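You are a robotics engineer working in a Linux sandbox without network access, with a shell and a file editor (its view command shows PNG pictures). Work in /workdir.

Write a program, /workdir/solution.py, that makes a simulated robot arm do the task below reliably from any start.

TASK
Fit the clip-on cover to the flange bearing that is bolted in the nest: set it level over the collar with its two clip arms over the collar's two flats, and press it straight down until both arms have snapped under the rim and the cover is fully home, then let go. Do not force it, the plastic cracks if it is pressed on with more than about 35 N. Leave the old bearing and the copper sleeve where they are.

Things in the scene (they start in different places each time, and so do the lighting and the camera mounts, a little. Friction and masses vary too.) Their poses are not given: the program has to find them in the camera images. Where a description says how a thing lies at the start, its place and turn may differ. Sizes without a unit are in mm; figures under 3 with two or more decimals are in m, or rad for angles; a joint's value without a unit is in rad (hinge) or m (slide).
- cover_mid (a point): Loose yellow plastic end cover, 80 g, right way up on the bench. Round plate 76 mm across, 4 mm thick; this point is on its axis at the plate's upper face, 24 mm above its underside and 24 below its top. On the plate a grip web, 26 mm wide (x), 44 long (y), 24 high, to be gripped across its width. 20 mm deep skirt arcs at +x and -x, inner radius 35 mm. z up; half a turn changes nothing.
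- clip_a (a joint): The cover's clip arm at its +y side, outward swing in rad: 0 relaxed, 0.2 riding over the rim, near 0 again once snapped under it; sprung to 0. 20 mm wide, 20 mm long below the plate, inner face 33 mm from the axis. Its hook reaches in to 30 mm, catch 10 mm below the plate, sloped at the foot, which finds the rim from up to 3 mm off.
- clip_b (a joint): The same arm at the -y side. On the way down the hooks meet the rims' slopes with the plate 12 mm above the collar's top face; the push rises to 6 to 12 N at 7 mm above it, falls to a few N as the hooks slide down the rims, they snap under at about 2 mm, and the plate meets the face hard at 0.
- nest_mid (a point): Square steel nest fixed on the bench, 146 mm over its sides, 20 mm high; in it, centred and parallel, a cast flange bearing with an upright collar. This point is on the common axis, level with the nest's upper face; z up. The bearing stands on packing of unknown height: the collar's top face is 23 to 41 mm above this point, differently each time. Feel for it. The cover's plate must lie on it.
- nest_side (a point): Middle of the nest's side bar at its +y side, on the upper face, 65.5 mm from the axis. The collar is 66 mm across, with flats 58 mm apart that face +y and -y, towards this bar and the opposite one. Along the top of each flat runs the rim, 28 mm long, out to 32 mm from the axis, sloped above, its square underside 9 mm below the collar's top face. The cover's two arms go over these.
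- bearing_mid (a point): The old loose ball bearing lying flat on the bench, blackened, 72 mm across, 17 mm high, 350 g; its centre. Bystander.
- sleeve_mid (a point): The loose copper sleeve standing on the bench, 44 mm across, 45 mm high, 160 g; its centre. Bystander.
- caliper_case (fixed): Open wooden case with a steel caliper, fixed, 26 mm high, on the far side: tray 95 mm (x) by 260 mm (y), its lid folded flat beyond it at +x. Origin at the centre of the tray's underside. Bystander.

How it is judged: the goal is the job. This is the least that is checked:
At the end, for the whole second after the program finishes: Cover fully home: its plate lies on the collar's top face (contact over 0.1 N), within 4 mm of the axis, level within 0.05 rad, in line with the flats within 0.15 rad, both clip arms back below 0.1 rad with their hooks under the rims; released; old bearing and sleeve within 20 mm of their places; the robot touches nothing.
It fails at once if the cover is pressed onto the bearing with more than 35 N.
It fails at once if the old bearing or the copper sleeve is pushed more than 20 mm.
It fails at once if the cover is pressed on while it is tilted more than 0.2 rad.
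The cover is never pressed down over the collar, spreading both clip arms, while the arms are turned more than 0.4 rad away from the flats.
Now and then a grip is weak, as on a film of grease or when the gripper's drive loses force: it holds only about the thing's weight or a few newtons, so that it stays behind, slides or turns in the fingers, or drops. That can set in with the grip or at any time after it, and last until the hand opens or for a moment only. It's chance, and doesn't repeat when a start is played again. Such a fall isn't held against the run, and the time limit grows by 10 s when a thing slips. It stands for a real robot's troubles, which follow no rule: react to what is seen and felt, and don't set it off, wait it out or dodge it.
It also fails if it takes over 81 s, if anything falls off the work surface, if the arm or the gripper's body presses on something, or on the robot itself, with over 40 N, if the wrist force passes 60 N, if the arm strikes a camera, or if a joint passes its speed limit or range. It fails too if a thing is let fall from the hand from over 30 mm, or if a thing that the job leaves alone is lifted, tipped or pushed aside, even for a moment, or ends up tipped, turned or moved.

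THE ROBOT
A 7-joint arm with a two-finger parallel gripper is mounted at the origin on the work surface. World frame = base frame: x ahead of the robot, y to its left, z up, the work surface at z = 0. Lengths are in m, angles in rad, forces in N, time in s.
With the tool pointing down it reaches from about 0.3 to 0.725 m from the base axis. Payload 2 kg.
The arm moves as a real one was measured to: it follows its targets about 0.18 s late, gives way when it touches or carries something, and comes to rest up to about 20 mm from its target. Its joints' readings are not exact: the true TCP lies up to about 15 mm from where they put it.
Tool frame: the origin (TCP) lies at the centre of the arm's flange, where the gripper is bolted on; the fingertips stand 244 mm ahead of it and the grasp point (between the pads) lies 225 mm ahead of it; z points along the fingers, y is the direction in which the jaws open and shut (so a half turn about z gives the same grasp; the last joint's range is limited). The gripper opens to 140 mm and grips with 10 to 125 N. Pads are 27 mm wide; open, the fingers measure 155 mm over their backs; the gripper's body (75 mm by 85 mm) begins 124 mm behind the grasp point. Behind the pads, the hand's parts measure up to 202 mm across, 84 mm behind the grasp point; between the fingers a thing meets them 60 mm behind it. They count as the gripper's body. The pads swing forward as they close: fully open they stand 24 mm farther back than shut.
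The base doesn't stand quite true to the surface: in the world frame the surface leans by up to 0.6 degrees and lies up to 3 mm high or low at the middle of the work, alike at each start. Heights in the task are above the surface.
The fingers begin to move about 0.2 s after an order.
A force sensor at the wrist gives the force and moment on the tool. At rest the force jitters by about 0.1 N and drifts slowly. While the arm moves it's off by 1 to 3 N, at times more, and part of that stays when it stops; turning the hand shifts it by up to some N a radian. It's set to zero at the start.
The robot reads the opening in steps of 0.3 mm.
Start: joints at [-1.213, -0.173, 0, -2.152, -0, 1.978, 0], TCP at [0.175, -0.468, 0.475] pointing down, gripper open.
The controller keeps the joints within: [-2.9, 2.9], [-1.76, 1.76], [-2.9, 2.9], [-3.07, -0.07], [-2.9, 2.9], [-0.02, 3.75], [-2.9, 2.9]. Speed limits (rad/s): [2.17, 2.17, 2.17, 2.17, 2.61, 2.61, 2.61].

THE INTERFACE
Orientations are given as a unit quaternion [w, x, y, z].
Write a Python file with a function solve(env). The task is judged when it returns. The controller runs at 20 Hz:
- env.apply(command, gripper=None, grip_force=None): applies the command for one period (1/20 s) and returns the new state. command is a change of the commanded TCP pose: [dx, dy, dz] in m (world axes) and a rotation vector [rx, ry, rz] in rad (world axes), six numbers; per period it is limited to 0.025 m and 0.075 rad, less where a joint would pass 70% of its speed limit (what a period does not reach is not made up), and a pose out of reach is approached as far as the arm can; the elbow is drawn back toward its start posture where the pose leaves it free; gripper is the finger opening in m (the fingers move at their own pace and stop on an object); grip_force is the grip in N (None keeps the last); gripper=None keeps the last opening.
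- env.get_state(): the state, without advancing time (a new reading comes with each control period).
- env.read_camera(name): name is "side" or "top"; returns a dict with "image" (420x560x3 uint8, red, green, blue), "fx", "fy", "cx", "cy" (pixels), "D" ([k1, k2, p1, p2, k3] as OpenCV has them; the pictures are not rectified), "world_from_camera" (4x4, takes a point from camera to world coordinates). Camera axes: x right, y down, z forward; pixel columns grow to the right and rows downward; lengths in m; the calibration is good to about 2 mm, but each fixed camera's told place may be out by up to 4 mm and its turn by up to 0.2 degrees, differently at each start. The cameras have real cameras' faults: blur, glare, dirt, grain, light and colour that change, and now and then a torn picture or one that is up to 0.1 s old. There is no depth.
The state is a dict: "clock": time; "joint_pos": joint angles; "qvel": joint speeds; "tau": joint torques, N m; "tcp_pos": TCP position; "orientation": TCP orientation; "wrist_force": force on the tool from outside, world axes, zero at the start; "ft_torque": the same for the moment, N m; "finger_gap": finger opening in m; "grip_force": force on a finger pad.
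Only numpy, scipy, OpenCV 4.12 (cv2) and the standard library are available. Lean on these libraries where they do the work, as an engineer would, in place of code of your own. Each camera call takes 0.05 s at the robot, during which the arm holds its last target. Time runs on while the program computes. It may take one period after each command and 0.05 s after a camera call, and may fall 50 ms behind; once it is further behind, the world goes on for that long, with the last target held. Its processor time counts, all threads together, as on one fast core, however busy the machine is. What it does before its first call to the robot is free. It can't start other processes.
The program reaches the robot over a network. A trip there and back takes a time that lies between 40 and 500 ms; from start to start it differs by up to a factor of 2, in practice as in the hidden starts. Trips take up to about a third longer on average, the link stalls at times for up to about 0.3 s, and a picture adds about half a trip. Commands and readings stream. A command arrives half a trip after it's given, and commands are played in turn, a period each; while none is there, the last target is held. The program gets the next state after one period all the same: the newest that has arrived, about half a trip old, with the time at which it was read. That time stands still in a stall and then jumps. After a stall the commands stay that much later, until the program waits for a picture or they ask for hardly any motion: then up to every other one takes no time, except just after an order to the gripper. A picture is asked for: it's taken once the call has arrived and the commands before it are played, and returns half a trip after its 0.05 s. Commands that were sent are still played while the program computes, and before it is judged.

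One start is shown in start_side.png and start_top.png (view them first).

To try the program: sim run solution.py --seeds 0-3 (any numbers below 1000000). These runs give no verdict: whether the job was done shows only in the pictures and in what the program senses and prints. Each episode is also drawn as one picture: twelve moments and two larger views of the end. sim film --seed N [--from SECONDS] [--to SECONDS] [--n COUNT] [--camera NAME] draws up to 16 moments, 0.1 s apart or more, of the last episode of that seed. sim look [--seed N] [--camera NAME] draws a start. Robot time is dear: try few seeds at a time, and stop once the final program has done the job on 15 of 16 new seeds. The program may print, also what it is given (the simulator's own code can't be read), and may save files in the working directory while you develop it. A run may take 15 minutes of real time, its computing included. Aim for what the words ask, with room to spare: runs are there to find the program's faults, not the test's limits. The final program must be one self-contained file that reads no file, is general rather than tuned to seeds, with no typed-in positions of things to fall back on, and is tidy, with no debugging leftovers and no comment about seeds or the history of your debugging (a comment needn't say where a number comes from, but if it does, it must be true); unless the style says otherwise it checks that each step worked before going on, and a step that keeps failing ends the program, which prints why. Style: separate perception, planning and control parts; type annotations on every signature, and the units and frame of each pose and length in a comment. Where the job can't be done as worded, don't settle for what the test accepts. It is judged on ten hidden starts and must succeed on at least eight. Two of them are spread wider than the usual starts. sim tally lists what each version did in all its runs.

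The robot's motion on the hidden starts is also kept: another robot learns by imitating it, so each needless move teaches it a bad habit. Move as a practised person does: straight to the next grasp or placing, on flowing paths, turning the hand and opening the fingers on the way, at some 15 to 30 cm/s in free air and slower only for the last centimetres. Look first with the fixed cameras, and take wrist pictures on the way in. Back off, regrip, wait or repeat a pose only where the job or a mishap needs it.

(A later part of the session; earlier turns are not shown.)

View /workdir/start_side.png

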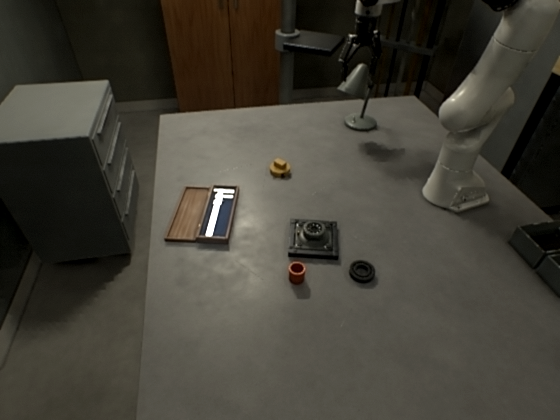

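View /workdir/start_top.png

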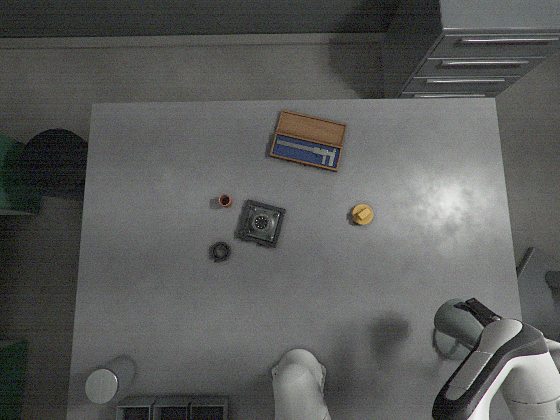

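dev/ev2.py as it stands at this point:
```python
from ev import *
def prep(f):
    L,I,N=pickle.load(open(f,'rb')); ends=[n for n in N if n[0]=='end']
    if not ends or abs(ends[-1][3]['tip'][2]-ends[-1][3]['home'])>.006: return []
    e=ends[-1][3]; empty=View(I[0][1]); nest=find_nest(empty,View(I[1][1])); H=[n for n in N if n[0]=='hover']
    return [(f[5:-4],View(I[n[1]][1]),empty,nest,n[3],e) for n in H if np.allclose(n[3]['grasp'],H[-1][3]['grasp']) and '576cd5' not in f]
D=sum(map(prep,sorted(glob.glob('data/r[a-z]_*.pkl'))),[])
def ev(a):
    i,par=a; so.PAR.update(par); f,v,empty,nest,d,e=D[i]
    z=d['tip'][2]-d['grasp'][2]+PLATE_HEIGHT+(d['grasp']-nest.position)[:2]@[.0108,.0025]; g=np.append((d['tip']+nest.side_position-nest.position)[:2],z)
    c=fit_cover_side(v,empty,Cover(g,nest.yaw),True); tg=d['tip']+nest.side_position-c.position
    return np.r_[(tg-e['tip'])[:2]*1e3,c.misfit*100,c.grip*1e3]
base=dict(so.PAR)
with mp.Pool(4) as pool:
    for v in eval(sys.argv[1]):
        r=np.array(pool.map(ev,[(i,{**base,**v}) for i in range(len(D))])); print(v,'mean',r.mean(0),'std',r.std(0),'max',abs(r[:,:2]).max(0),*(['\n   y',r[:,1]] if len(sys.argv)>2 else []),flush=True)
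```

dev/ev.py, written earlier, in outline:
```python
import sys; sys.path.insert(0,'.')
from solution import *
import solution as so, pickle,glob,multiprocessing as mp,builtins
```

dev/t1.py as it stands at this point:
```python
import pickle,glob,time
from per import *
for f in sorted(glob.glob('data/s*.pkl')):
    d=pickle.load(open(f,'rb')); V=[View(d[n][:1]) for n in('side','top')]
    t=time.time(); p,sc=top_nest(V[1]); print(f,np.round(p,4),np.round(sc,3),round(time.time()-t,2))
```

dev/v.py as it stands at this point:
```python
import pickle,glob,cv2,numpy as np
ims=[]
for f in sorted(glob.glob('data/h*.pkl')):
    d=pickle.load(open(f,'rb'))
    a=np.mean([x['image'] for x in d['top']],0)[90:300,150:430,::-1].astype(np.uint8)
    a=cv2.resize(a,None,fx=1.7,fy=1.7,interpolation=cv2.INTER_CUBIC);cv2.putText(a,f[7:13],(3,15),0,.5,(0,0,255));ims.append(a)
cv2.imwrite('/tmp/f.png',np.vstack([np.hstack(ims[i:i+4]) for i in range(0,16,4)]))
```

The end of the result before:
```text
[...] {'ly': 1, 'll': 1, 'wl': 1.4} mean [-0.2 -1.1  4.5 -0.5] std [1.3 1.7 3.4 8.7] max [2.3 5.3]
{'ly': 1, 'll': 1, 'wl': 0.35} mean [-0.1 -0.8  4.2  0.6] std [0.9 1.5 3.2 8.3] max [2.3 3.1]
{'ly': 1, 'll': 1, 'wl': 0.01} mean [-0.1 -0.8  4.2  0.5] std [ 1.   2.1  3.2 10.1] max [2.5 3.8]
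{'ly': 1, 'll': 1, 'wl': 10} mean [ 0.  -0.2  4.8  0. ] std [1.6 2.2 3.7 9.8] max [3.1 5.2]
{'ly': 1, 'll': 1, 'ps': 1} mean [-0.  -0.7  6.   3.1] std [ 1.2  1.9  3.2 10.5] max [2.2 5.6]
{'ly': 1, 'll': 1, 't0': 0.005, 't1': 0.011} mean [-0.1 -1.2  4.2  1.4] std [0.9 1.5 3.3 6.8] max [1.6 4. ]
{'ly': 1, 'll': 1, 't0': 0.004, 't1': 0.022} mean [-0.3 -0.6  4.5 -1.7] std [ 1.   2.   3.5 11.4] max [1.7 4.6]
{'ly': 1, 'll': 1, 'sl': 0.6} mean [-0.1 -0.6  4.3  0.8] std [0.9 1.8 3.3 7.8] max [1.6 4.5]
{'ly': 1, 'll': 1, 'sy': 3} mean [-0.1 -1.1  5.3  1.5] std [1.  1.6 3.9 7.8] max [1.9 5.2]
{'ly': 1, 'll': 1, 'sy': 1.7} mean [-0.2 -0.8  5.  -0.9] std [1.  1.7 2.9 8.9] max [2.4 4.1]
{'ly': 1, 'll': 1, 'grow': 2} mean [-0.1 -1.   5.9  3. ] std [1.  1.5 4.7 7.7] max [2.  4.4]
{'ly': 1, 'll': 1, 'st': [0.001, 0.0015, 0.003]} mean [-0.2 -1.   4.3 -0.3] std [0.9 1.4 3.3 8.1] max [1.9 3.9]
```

```bash
cd /workdir; P="ly=3,ll=3,wl=.5,t1=.012,st=[.001,.0015,.003]"; OPENBLAS_NUM_THREADS=1 python3 dev/ev2.py "[dict($P),dict($P,grow=3),dict($P,ps=8)]" y
cat > dev/ev3.py <<E
from ev import *
import time
so.PAR.update($P,tilt=1); np.set_printoptions(precision=2)
for f in sorted(glob.glob('data/r[a-z]_*.pkl')):
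    L,I,N=pickle.load(open(f,'rb')); o=[]
    for n in [n for n in N if n[0]=='hover'][::3][:4]:
        d=n[3]; t=time.time(); c=fit_cover_side(View(I[n[1]][1]),View(I[0][1]),Cover(d['held']['position'],d['held']['yaw']),True); o+=[np.array(c.tilt),round(c.misfit,2),(c.position-d['held']['position'])[:2]*1e3]
    print(f,*o,round(time.time()-t,2))
E
OPENBLAS_NUM_THREADS=1 python3 dev/ev3.py
```

```text
{'ly': 3, 'll': 3, 'wl': 0.5, 't1': 0.012, 'st': [0.001, 0.0015, 0.003]} mean [-0.2 -1.3  4.7  1.5] std [1.  1.5 3.2 7.1] max [1.8 4. ] 
   y [ 0.5  0.8  0.6 -3.7 -0.  -1.7 -3.7 -4.  -0.3 -0.7 -2.2 -3.2 -1.  -0.7 -0.6  0.6 -2.   0.9 -2.7 -0.8 -2.4 -0.6 -2.3 -1.4]
{'ly': 3, 'll': 3, 'wl': 0.5, 't1': 0.012, 'st': [0.001, 0.0015, 0.003], 'grow': 3} mean [-0.2 -1.2  5.4  2. ] std [1.  1.5 3.7 7.2] max [1.6 4.5] 
   y [ 0.8  0.8  0.9 -2.5 -0.1 -1.2 -3.3 -4.5 -0.6 -0.2 -1.9 -3.2 -1.  -0.7 -0.8  0.8 -2.   1.1 -2.6 -1.  -3.2 -0.2 -2.4 -1.6]
{'ly': 3, 'll': 3, 'wl': 0.5, 't1': 0.012, 'st': [0.001, 0.0015, 0.003], 'ps': 8} mean [-0.3 -1.1  4.7  0.8] std [0.9 1.4 3.2 7.2] max [1.6 3.7] 
   y [ 0.4  0.5  0.8 -2.4  0.  -1.  -3.7 -3.4  0.6 -0.3 -2.  -2.5 -1.5 -0.6  0.5 -0.2 -1.9  1.4 -2.6 -1.2 -3.1 -1.  -1.2 -1.8]
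data/ra_15cf76.pkl [1.25 1.17] 0.06 [-0.57 -0.1 ] 0.6
data/ra_1f4825.pkl [1.31 1.19] 0.03 [ 1.29 -0.34] 0.5
data/ra_36057e.pkl [1.23 1.24] 0.06 [ 0.44 -1.34] 0.68
data/ra_82967c.pkl [1.   1.02] 0.72 [-10.53 -56.38] 0.8
data/rb_023bba.pkl [1.23 1.45] 0.06 [0.95 0.69] 0.44
data/rb_0fcd5f.pkl [1.4  1.65] 0.04 [1.2  1.14] 0.6
data/rb_116262.pkl [1.23 1.17] 0.03 [-0.66 -0.62] 0.45
data/rb_1f4825.pkl [1.33 1.37] 0.02 [0.45 1.27] 0.4
data/rb_3c3d2d.pkl [1.2  1.17] 0.04 [-0.36 -1.64] 0.66
data/rb_42a22c.pkl [1.14 1.11] 0.15 [ 0.34 -0.78] 0.55
data/rb_7ecaff.pkl [1.15 1.13] 0.02 [-0.57 -0.08] 0.68
data/rb_82967c.pkl [1.18 1.12] 0.13 [0.53 0.37] 0.46
data/rb_8caaa9.pkl [1.27 1.21] 0.04 [0.23 1.  ] 0.43
data/rb_dccbe3.pkl [1.47 1.17] 0.05 [0.43 1.25] 0.56
data/rb_f7e3c9.pkl [1.3  1.43] 0.02 [0.3  0.66] 0.42
data/rb_fa18ae.pkl [1.83 1.57] 0.02 [ 0.47 -1.4 ] 0.49
data/rc_07c56b.pkl [1.13 1.14] 0.04 [ 0.18 -1.26] [1.15 1.07] 0.04 [0.67 0.04] [1.17 1.2 ] 0.04 [-1.56 -3.23] [1.17 1.06] 0.04 [-0.35 -1.26] 0.82
data/rc_48a65f.pkl [1.36 1.41] 0.06 [-0.48 -0.55] 0.43
data/rc_576cd5.pkl [1.29 1.39] 0.05 [ 0.01 -0.31] 0.39
data/rc_6b080d.pkl [1.36 1.27] 0.06 [-1.57 -1.24] 0.56
data/rc_79e61f.pkl [1.34 1.32] 0.04 [-0.03  2.56] 0.59
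data/rc_a476b9.pkl [1.17 1.25] 0.02 [-1.41 -0.07] 0.54
data/rc_be14d6.pkl [1.4  1.31] 0.03 [ 0.09 -0.45] 0.67
data/rc_cddd4d.pkl [1.18 1.23] 0.04 [0.03 0.65] 0.63
```

```bash
cd /workdir; cat > dev/tear.py <<'E'
import pickle,glob,cv2,numpy as np
n=0;out=[]
def cmp(a,b,tag):
    global n; n+=1
    a,b=[cv2.GaussianBlur(x['image'].mean(2).astype(np.float32),(0,0),1) for x in (a,b)]; sh=[]
    for r in range(0,420,35):
        (dx,dy),q=cv2.phaseCorrelate(a[r:r+35].copy(),b[r:r+35].copy(),cv2.createHanningWindow((560,35),cv2.CV_32F)); sh.append((dx,dy))
    sh=np.array(sh); d=np.abs(a/a.mean()-b/b.mean()).mean(1)
    if np.abs(sh).max()>.6 or d.max()>.06: print(tag,sh[:,0].round(1),d.max().round(3)); out.append(np.hstack([a,b,np.abs(a-b)*5]))
for f in sorted(glob.glob('data/s*.pkl')):
    d=pickle.load(open(f,'rb'))
    for c in d:
        for i in range(1,len(d[c])): cmp(d[c][i-1],d[c][i],(f,c,i))
L,I,N=pickle.load(open('data/rc_07c56b.pkl','rb'))
for i in range(3,len(I)): cmp(I[i-1][1],I[i][1],i)
print(n)
if out: cv2.imwrite('/tmp/f.png',np.vstack(out[:4]).clip(0,255).astype(np.uint8))
E
python3 dev/tear.py; python3 dev/fkerr.py >/dev/null; sed -n '/^class Job/,$p' solution.py
```

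```text
('data/s02.pkl', 'top', 5) [-0.1  0.  -0.   0.1 -0.1 -0.  -0.   0.1 -0.   0.  -0.  -0. ] 0.079
('data/s02.pkl', 'top', 7) [-1.3  0.1 -0.1 -0.   0.  -0.1  0.  -0.1  0.  -0.  -0.  -0. ] 0.039
('data/s04.pkl', 'side', 1) [-0.1 -0.1 -0.   0.1  0.  -0.  -0.  -0.1 -0.   0.   0.   0.1] 0.061
('data/s04.pkl', 'top', 1) [ 0.  -0.  -0.   0.   0.  -0.   0.  -0.1 -0.  -0.   0.   0. ] 0.061
('data/s06.pkl', 'side', 1) [ 0.   0.  -0.   0.   0.1  0.  -0.   0.  -0.   0.  -0.  -0.1] 0.067
('data/s10.pkl', 'side', 1) [-0.  -0.  -0.  -0.  -0.1  0.  -0.  -0.1 -0.  -0.  -0.1 -0. ] 0.236
('data/s11.pkl', 'side', 1) [ 0.1 -0.  -0.  -0.   0.1 -0.  -0.  -0.1  0.   0.   0.1  0.1] 0.355
('data/s11.pkl', 'top', 1) [ 0.  -0.1 -0.   0.   0.  -0.   0.   0.1  0.  -0.   0.1  0. ] 0.191
('data/s12.pkl', 'side', 1) [ 0.  -0.   0.   0.  -0.  -0.  -0.  -0.  -0.   0.1 -0.1 -0.1] 0.309
('data/s14.pkl', 'top', 1) [-0.  -0.1 -0.  -0.   0.  -0.  -0.  -0.  -0.  -0.  -0.1  0.1] 0.132
('data/s17.pkl', 'side', 1) [-0.  -0.   0.  -0.  -0.  -0.   0.  -0.   0.  -0.2  0.   0.2] 0.073
('data/s17.pkl', 'top', 1) [-0. -0.  0. -0.  0. -0. -0. -0.  0.  0. -0. -0.] 0.086
99
class Job:
    """The job's steps, each checked, and what is done about mishaps."""

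    def __init__(self, arm: Arm) -> None:
        self.arm = arm
        self.empty, self.nest, self.cover = self.survey()
        self.grip_yaw, self.fit_yaw = hand_yaws(self.cover, self.nest, arm.yaw)
        self.bench_spot: Optional[Array] = None  # tip with the cover gripped on the bench; m, world

    def survey(self) -> tuple[View, Nest, Cover]:
        """Find the nest and the cover; also returns the side view of the bare nest."""
        for tries_left in (2, 1, 0):
            side, top = self.arm.look_both()
            try:
                nest = find_nest(side, top)
                return side, nest, find_cover(side, top, nest, [PLATE_HEIGHT])
            except StepFailed:
                if not tries_left:
                    raise

    def run(self) -> None:
        """Fit the cover, starting over from the grip after a mishap."""
        approach = self.reach
        for _ in range(MAX_TRIES):
            try:
                approach()
                self.grip()
                self.carry()
                self.fit()
                self.release()
                return
            except AlreadyHome as finding:
                print(finding)
                return
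            except Regrip as mishap:
                print(f"Gripping again: {mishap}")
                approach = self.set_down
            except CoverLost as mishap:
                print(f"Looking again: {mishap}")
                approach = self.search
        raise StepFailed(f"the cover is not fitted after {MAX_TRIES} tries")

    def holding(self) -> bool:
        return abs(self.arm.state["finger_gap"] - 2 * WEB_HALF[0]) < 0.006

    def grip_is_firm(self) -> bool:
        return self.holding() and self.arm.state["grip_force"] > GRIP_FORCE / 3

    def home_height(self) -> float:
        """Tip height (m, world) with the cover home and the fingertips on its plate."""
        return self.bench_spot[2] + BENCH_SLOPE @ (self.nest.position - self.bench_spot)[:2] + self.nest.collar

    def reach(self) -> None:
        """Bring the hand from its start to just above the cover, narrowing the jaws on the way."""
        points = reach_points(self.arm.goal, self.cover.position + ABOVE_WEB * UP)
        for point in plan_path(points, (self.arm.yaw, self.grip_yaw), LAMP_CLEARED, APPROACH_SPEED):
            self.arm.step(point.tip, point.yaw, OPENING if point.progress > LAMP_CLEARED else None)

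    def grip(self) -> None:
        """Feel for the plate with the fingertips and close on the web."""
        arm, plate = self.arm, self.cover.position[2]
        if not arm.touch_down(plate, plate - 0.022):
            raise CoverLost("the fingertips did not meet the plate")
        print('DBG touch', arm.tip - self.cover.position, arm.trim)
        if plate == PLATE_HEIGHT and arm.tip[2] > plate + 0.012:
            raise CoverLost("a finger met something above the plate")
        arm.ease_off(0.0, PAD_SWING)
        for _ in range(30):
            arm.hold(PERIOD, free=False)
            if self.grip_is_firm():
                break
        else:
            if self.holding():
                raise Regrip("the grip is weak")
            raise CoverLost("the jaws did not close on the web")
        print('DBG grasp', arm.tip - self.cover.position, arm.state['finger_gap'], arm.force)
        if self.bench_spot is None:
            self.bench_spot = arm.tip

    def carry(self) -> None:
        """Carry the cover to just above the collar, turning it into line with the flats."""
        arm = self.arm
        lift_off, rest = arm.tip, arm.force[2]
        on_bench = self.cover.position[2] == PLATE_HEIGHT
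        hover = np.append(self.nest.position[:2], self.home_height() + HOVER)
        hover[:2] *= 1 + HOVER_OUTWARD / np.linalg.norm(hover[:2])

        def slipped() -> bool:
            return not (self.grip_is_firm() if arm.tip[2] < lift_off[2] + 0.005 else self.holding())

        def caught() -> bool:
            return arm.force[2] < min(rest, 0.0) - 6.0

        if not on_bench and not arm.move([arm.goal, arm.goal + 0.025 * UP], end_speed=0.02, cruise=0.02, stop=caught):
            arm.ease_off(OPENING)
            self.withdraw()
            raise AlreadyHome("The hooks hold the cover on the collar")
        height = max(hover[2] + 0.03, arm.goal[2] + 0.03)
        if arm.move(hop_points(arm.goal, hover, height), self.fit_yaw, 0.04, stop=slipped):
            arm.hold(0.35)
        elif on_bench and arm.tip[2] < lift_off[2] + 0.05:
            arm.hold(arm.delay, free=False)
            raise Regrip("the grip gave way as the hand rose")
        else:
            raise CoverLost("the cover dropped on the way")

    def aim(self, height: Optional[float] = None) -> Array:
        """Tip position (m, world) that puts the cover on the collar's axis, from a side picture.

        One picture cannot tell distance from height, so the cover's `height` (m, world) is
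        either given or taken from how far the hand has risen from the bench.
        """
        arm, nest = self.arm, self.nest
        for _ in range(3):
            side, tip = arm.look("side"), arm.tip
            if not self.holding():
                raise CoverLost("the cover dropped over the nest")
            z = seat_position(nest)[2] + tip[2] - self.home_height() if height is None else height
            guess = np.append((tip + nest.side_position - nest.position)[:2], z)
            cover = fit_cover_side(side, self.empty, Cover(guess, nest.yaw), held=True)
            print('DBG held', cover, 'corr', nest.side_position - cover.position, 'tip', tip)
            arm.env.note('hover', nest=nest, held=cover, tip=tip, grasp=self.bench_spot, cover=self.cover)
            if cover.misfit < MAX_MISFIT and abs(cover.tilt) < MAX_TILT:
                return tip + (nest.side_position - cover.position) * [1, 1, 0]
        raise Regrip("the cover does not sit level in the fingers")

    def fit(self) -> None:
        """Line the cover up with the collar and press it home."""
        target = self.aim()
        for _ in range(MAX_TRIES):
            if self.press(target):
                return
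            print("The cover met the collar's top face; aiming again")
            if abs(self.arm.tip[2] - self.home_height() - SKIRT_DEPTH) > 0.007:
                raise Regrip("the cover has slid in the fingers")
            self.arm.ease_off(rise=-0.003)
            target = self.aim(seat_position(self.nest)[2] + SKIRT_DEPTH)
            self.arm.move([self.arm.goal, self.arm.goal + 0.03 * UP], cruise=0.08)
        raise Regrip("the cover does not go over the collar")

    def press(self, target: Array) -> bool:
        """Lower the cover at `target` (m, world) and press; False if it stops short of home."""
        arm, home = self.arm, self.home_height()
        entry = np.append(target[:2], home + SKIRT_DEPTH + 0.013)
        arm.move([arm.goal, entry + 0.6 * max(arm.goal[2] - entry[2], 0) * UP, entry], end_speed=PRESS_SPEED, cruise=0.06)
        forces, touching, last_push = [arm.force], False, 0.0
        while arm.goal[2] > arm.tip[2] - 0.045 and arm.tip[2] > home - 0.010:
            if not self.holding():
                raise CoverLost("the cover dropped at the collar")
            height = arm.tip[2] - home
            if not touching:
                forces.append(arm.force)
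            load = arm.force - np.median(forces[-20:], axis=0)
            touching = touching or load[2] > 2.0 or height < SKIRT_DEPTH - 0.004
            push, last_push = min(load[2], last_push), load[2]  # a single reading may be the snap's jolt
            if push > np.interp(height, [0.013, 0.016, 0.024, 0.027], [HOME_FORCE, ENTRY_FORCE, ENTRY_FORCE, 2.0]):
                break
            if touching:
                stride = np.append(SIDE_YIELD * np.clip(load[:2], -5, 5), -PRESS_SPEED)
            else:
                astray = np.linalg.norm((arm.tip - target)[:2])
                stride = -PRESS_SPEED * np.interp(astray, [0.001, 0.0025], [1.0, 0.35]) * UP
            arm.step(arm.goal + stride * PERIOD, free=not touching)
            if touching and 'dbg' not in dir():
                dbg = 1; print('DBG first', (arm.tip - target)[:2], height, load)
        if arm.tip[2] - home > HOME_TOLERANCE:
            arm.hold(arm.delay, free=False)
        print('DBG end', (arm.tip - target)[:2], arm.tip[2] - home, arm.force)
        arm.env.note('end', tip=arm.tip, home=home, target=target)
        if arm.tip[2] < home - 0.010:
            raise CoverLost("the cover did not meet the collar")
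        if HOME_TOLERANCE < arm.tip[2] - home < 0.014:
            return True
        return arm.tip[2] - home < HOME_TOLERANCE

    def release(self) -> None:
        """Let go, rise clear and check in a picture that the cover is home."""
        self.arm.ease_off(OPENING)
        self.withdraw()
        if not any(looks_seated(self.arm.look("side"), self.empty, self.nest) for _ in range(2)):
            raise CoverLost("the cover does not look home")

    def withdraw(self) -> None:
        """Give the jaws, just ordered open, time to part, and rise off the cover."""
        self.arm.hold(0.25, free=False)
        self.arm.move([self.arm.goal, self.arm.goal + 0.09 * UP])

    def set_down(self) -> None:
        """Bring the hand back to where the cover lay on the bench and open it there."""
        arm, held = self.arm, self.holding()
        spot = self.cover.position if self.bench_spot is None else self.bench_spot
        if not held:
            arm.hold(0.4, OPENING, free=False)
        above = np.append(spot[:2], spot[2] + ABOVE_WEB)
        if np.linalg.norm((arm.goal - spot)[:2]) > 0.03:
            height = max(arm.goal[2], self.home_height() + HOVER + 0.02)
            if not arm.move(hop_points(arm.goal, above, height), self.grip_yaw, 0.02, APPROACH_SPEED,
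                            stop=lambda: held and not self.holding()):
                raise CoverLost("the cover dropped on the way back")
        elif arm.goal[2] > above[2] + 0.01:
            arm.move([arm.goal, above], self.grip_yaw, end_speed=APPROACH_SPEED)
        self.cover = Cover(np.append(spot[:2], PLATE_HEIGHT), arm.yaw + np.pi / 2)
        if held:
            arm.touch_down(spot[2] + 0.005, spot[2] - 0.003)
            arm.ease_off(OPENING, 0.008)
            arm.hold(arm.delay + 0.2, free=False)

    def search(self) -> None:
        """Stand clear of the cameras, find the cover again and bring the hand above it."""
        arm = self.arm
        arm.hold(0.3, OPENING, free=False)
        lookout = vantage(arm.tip)
        arm.move(hop_points(arm.goal, lookout, lookout[2])[:-2])
        arm.hold(0.2)
        side, top = arm.look_both()
        self.cover = find_cover(side, top, self.nest, PLATE_HEIGHT + 0.006 * np.arange(1, 12))
        print('DBG found', self.cover)
        offset = (self.cover.position - self.nest.position) @ turn(self.nest.yaw)
        if np.abs(offset[:2]).max() > NEST_OUTER + PLATE_RADIUS:
            self.cover = find_cover(side, top, self.nest, [PLATE_HEIGHT])
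        elif (np.linalg.norm(offset[:2]) < 0.005 and abs(wrap(self.cover.yaw - self.nest.yaw, np.pi)) < 0.15
              and looks_seated(side, self.empty, self.nest)):
            raise AlreadyHome("The second look shows the cover on the collar")
        self.grip_yaw, self.fit_yaw = hand_yaws(self.cover, self.nest, arm.yaw)
        above = self.cover.position + ABOVE_WEB * UP
        arm.move(hop_points(arm.goal, above, lookout[2])[2:], self.grip_yaw, end_speed=APPROACH_SPEED)


def solve(env: Any) -> None:
    """Do the job, or say why it could not be done."""
    try:
        Job(Arm(env)).run()
        print("The cover is home.")
    except StepFailed as failure:
        print(f"Stopped: {failure}")
```

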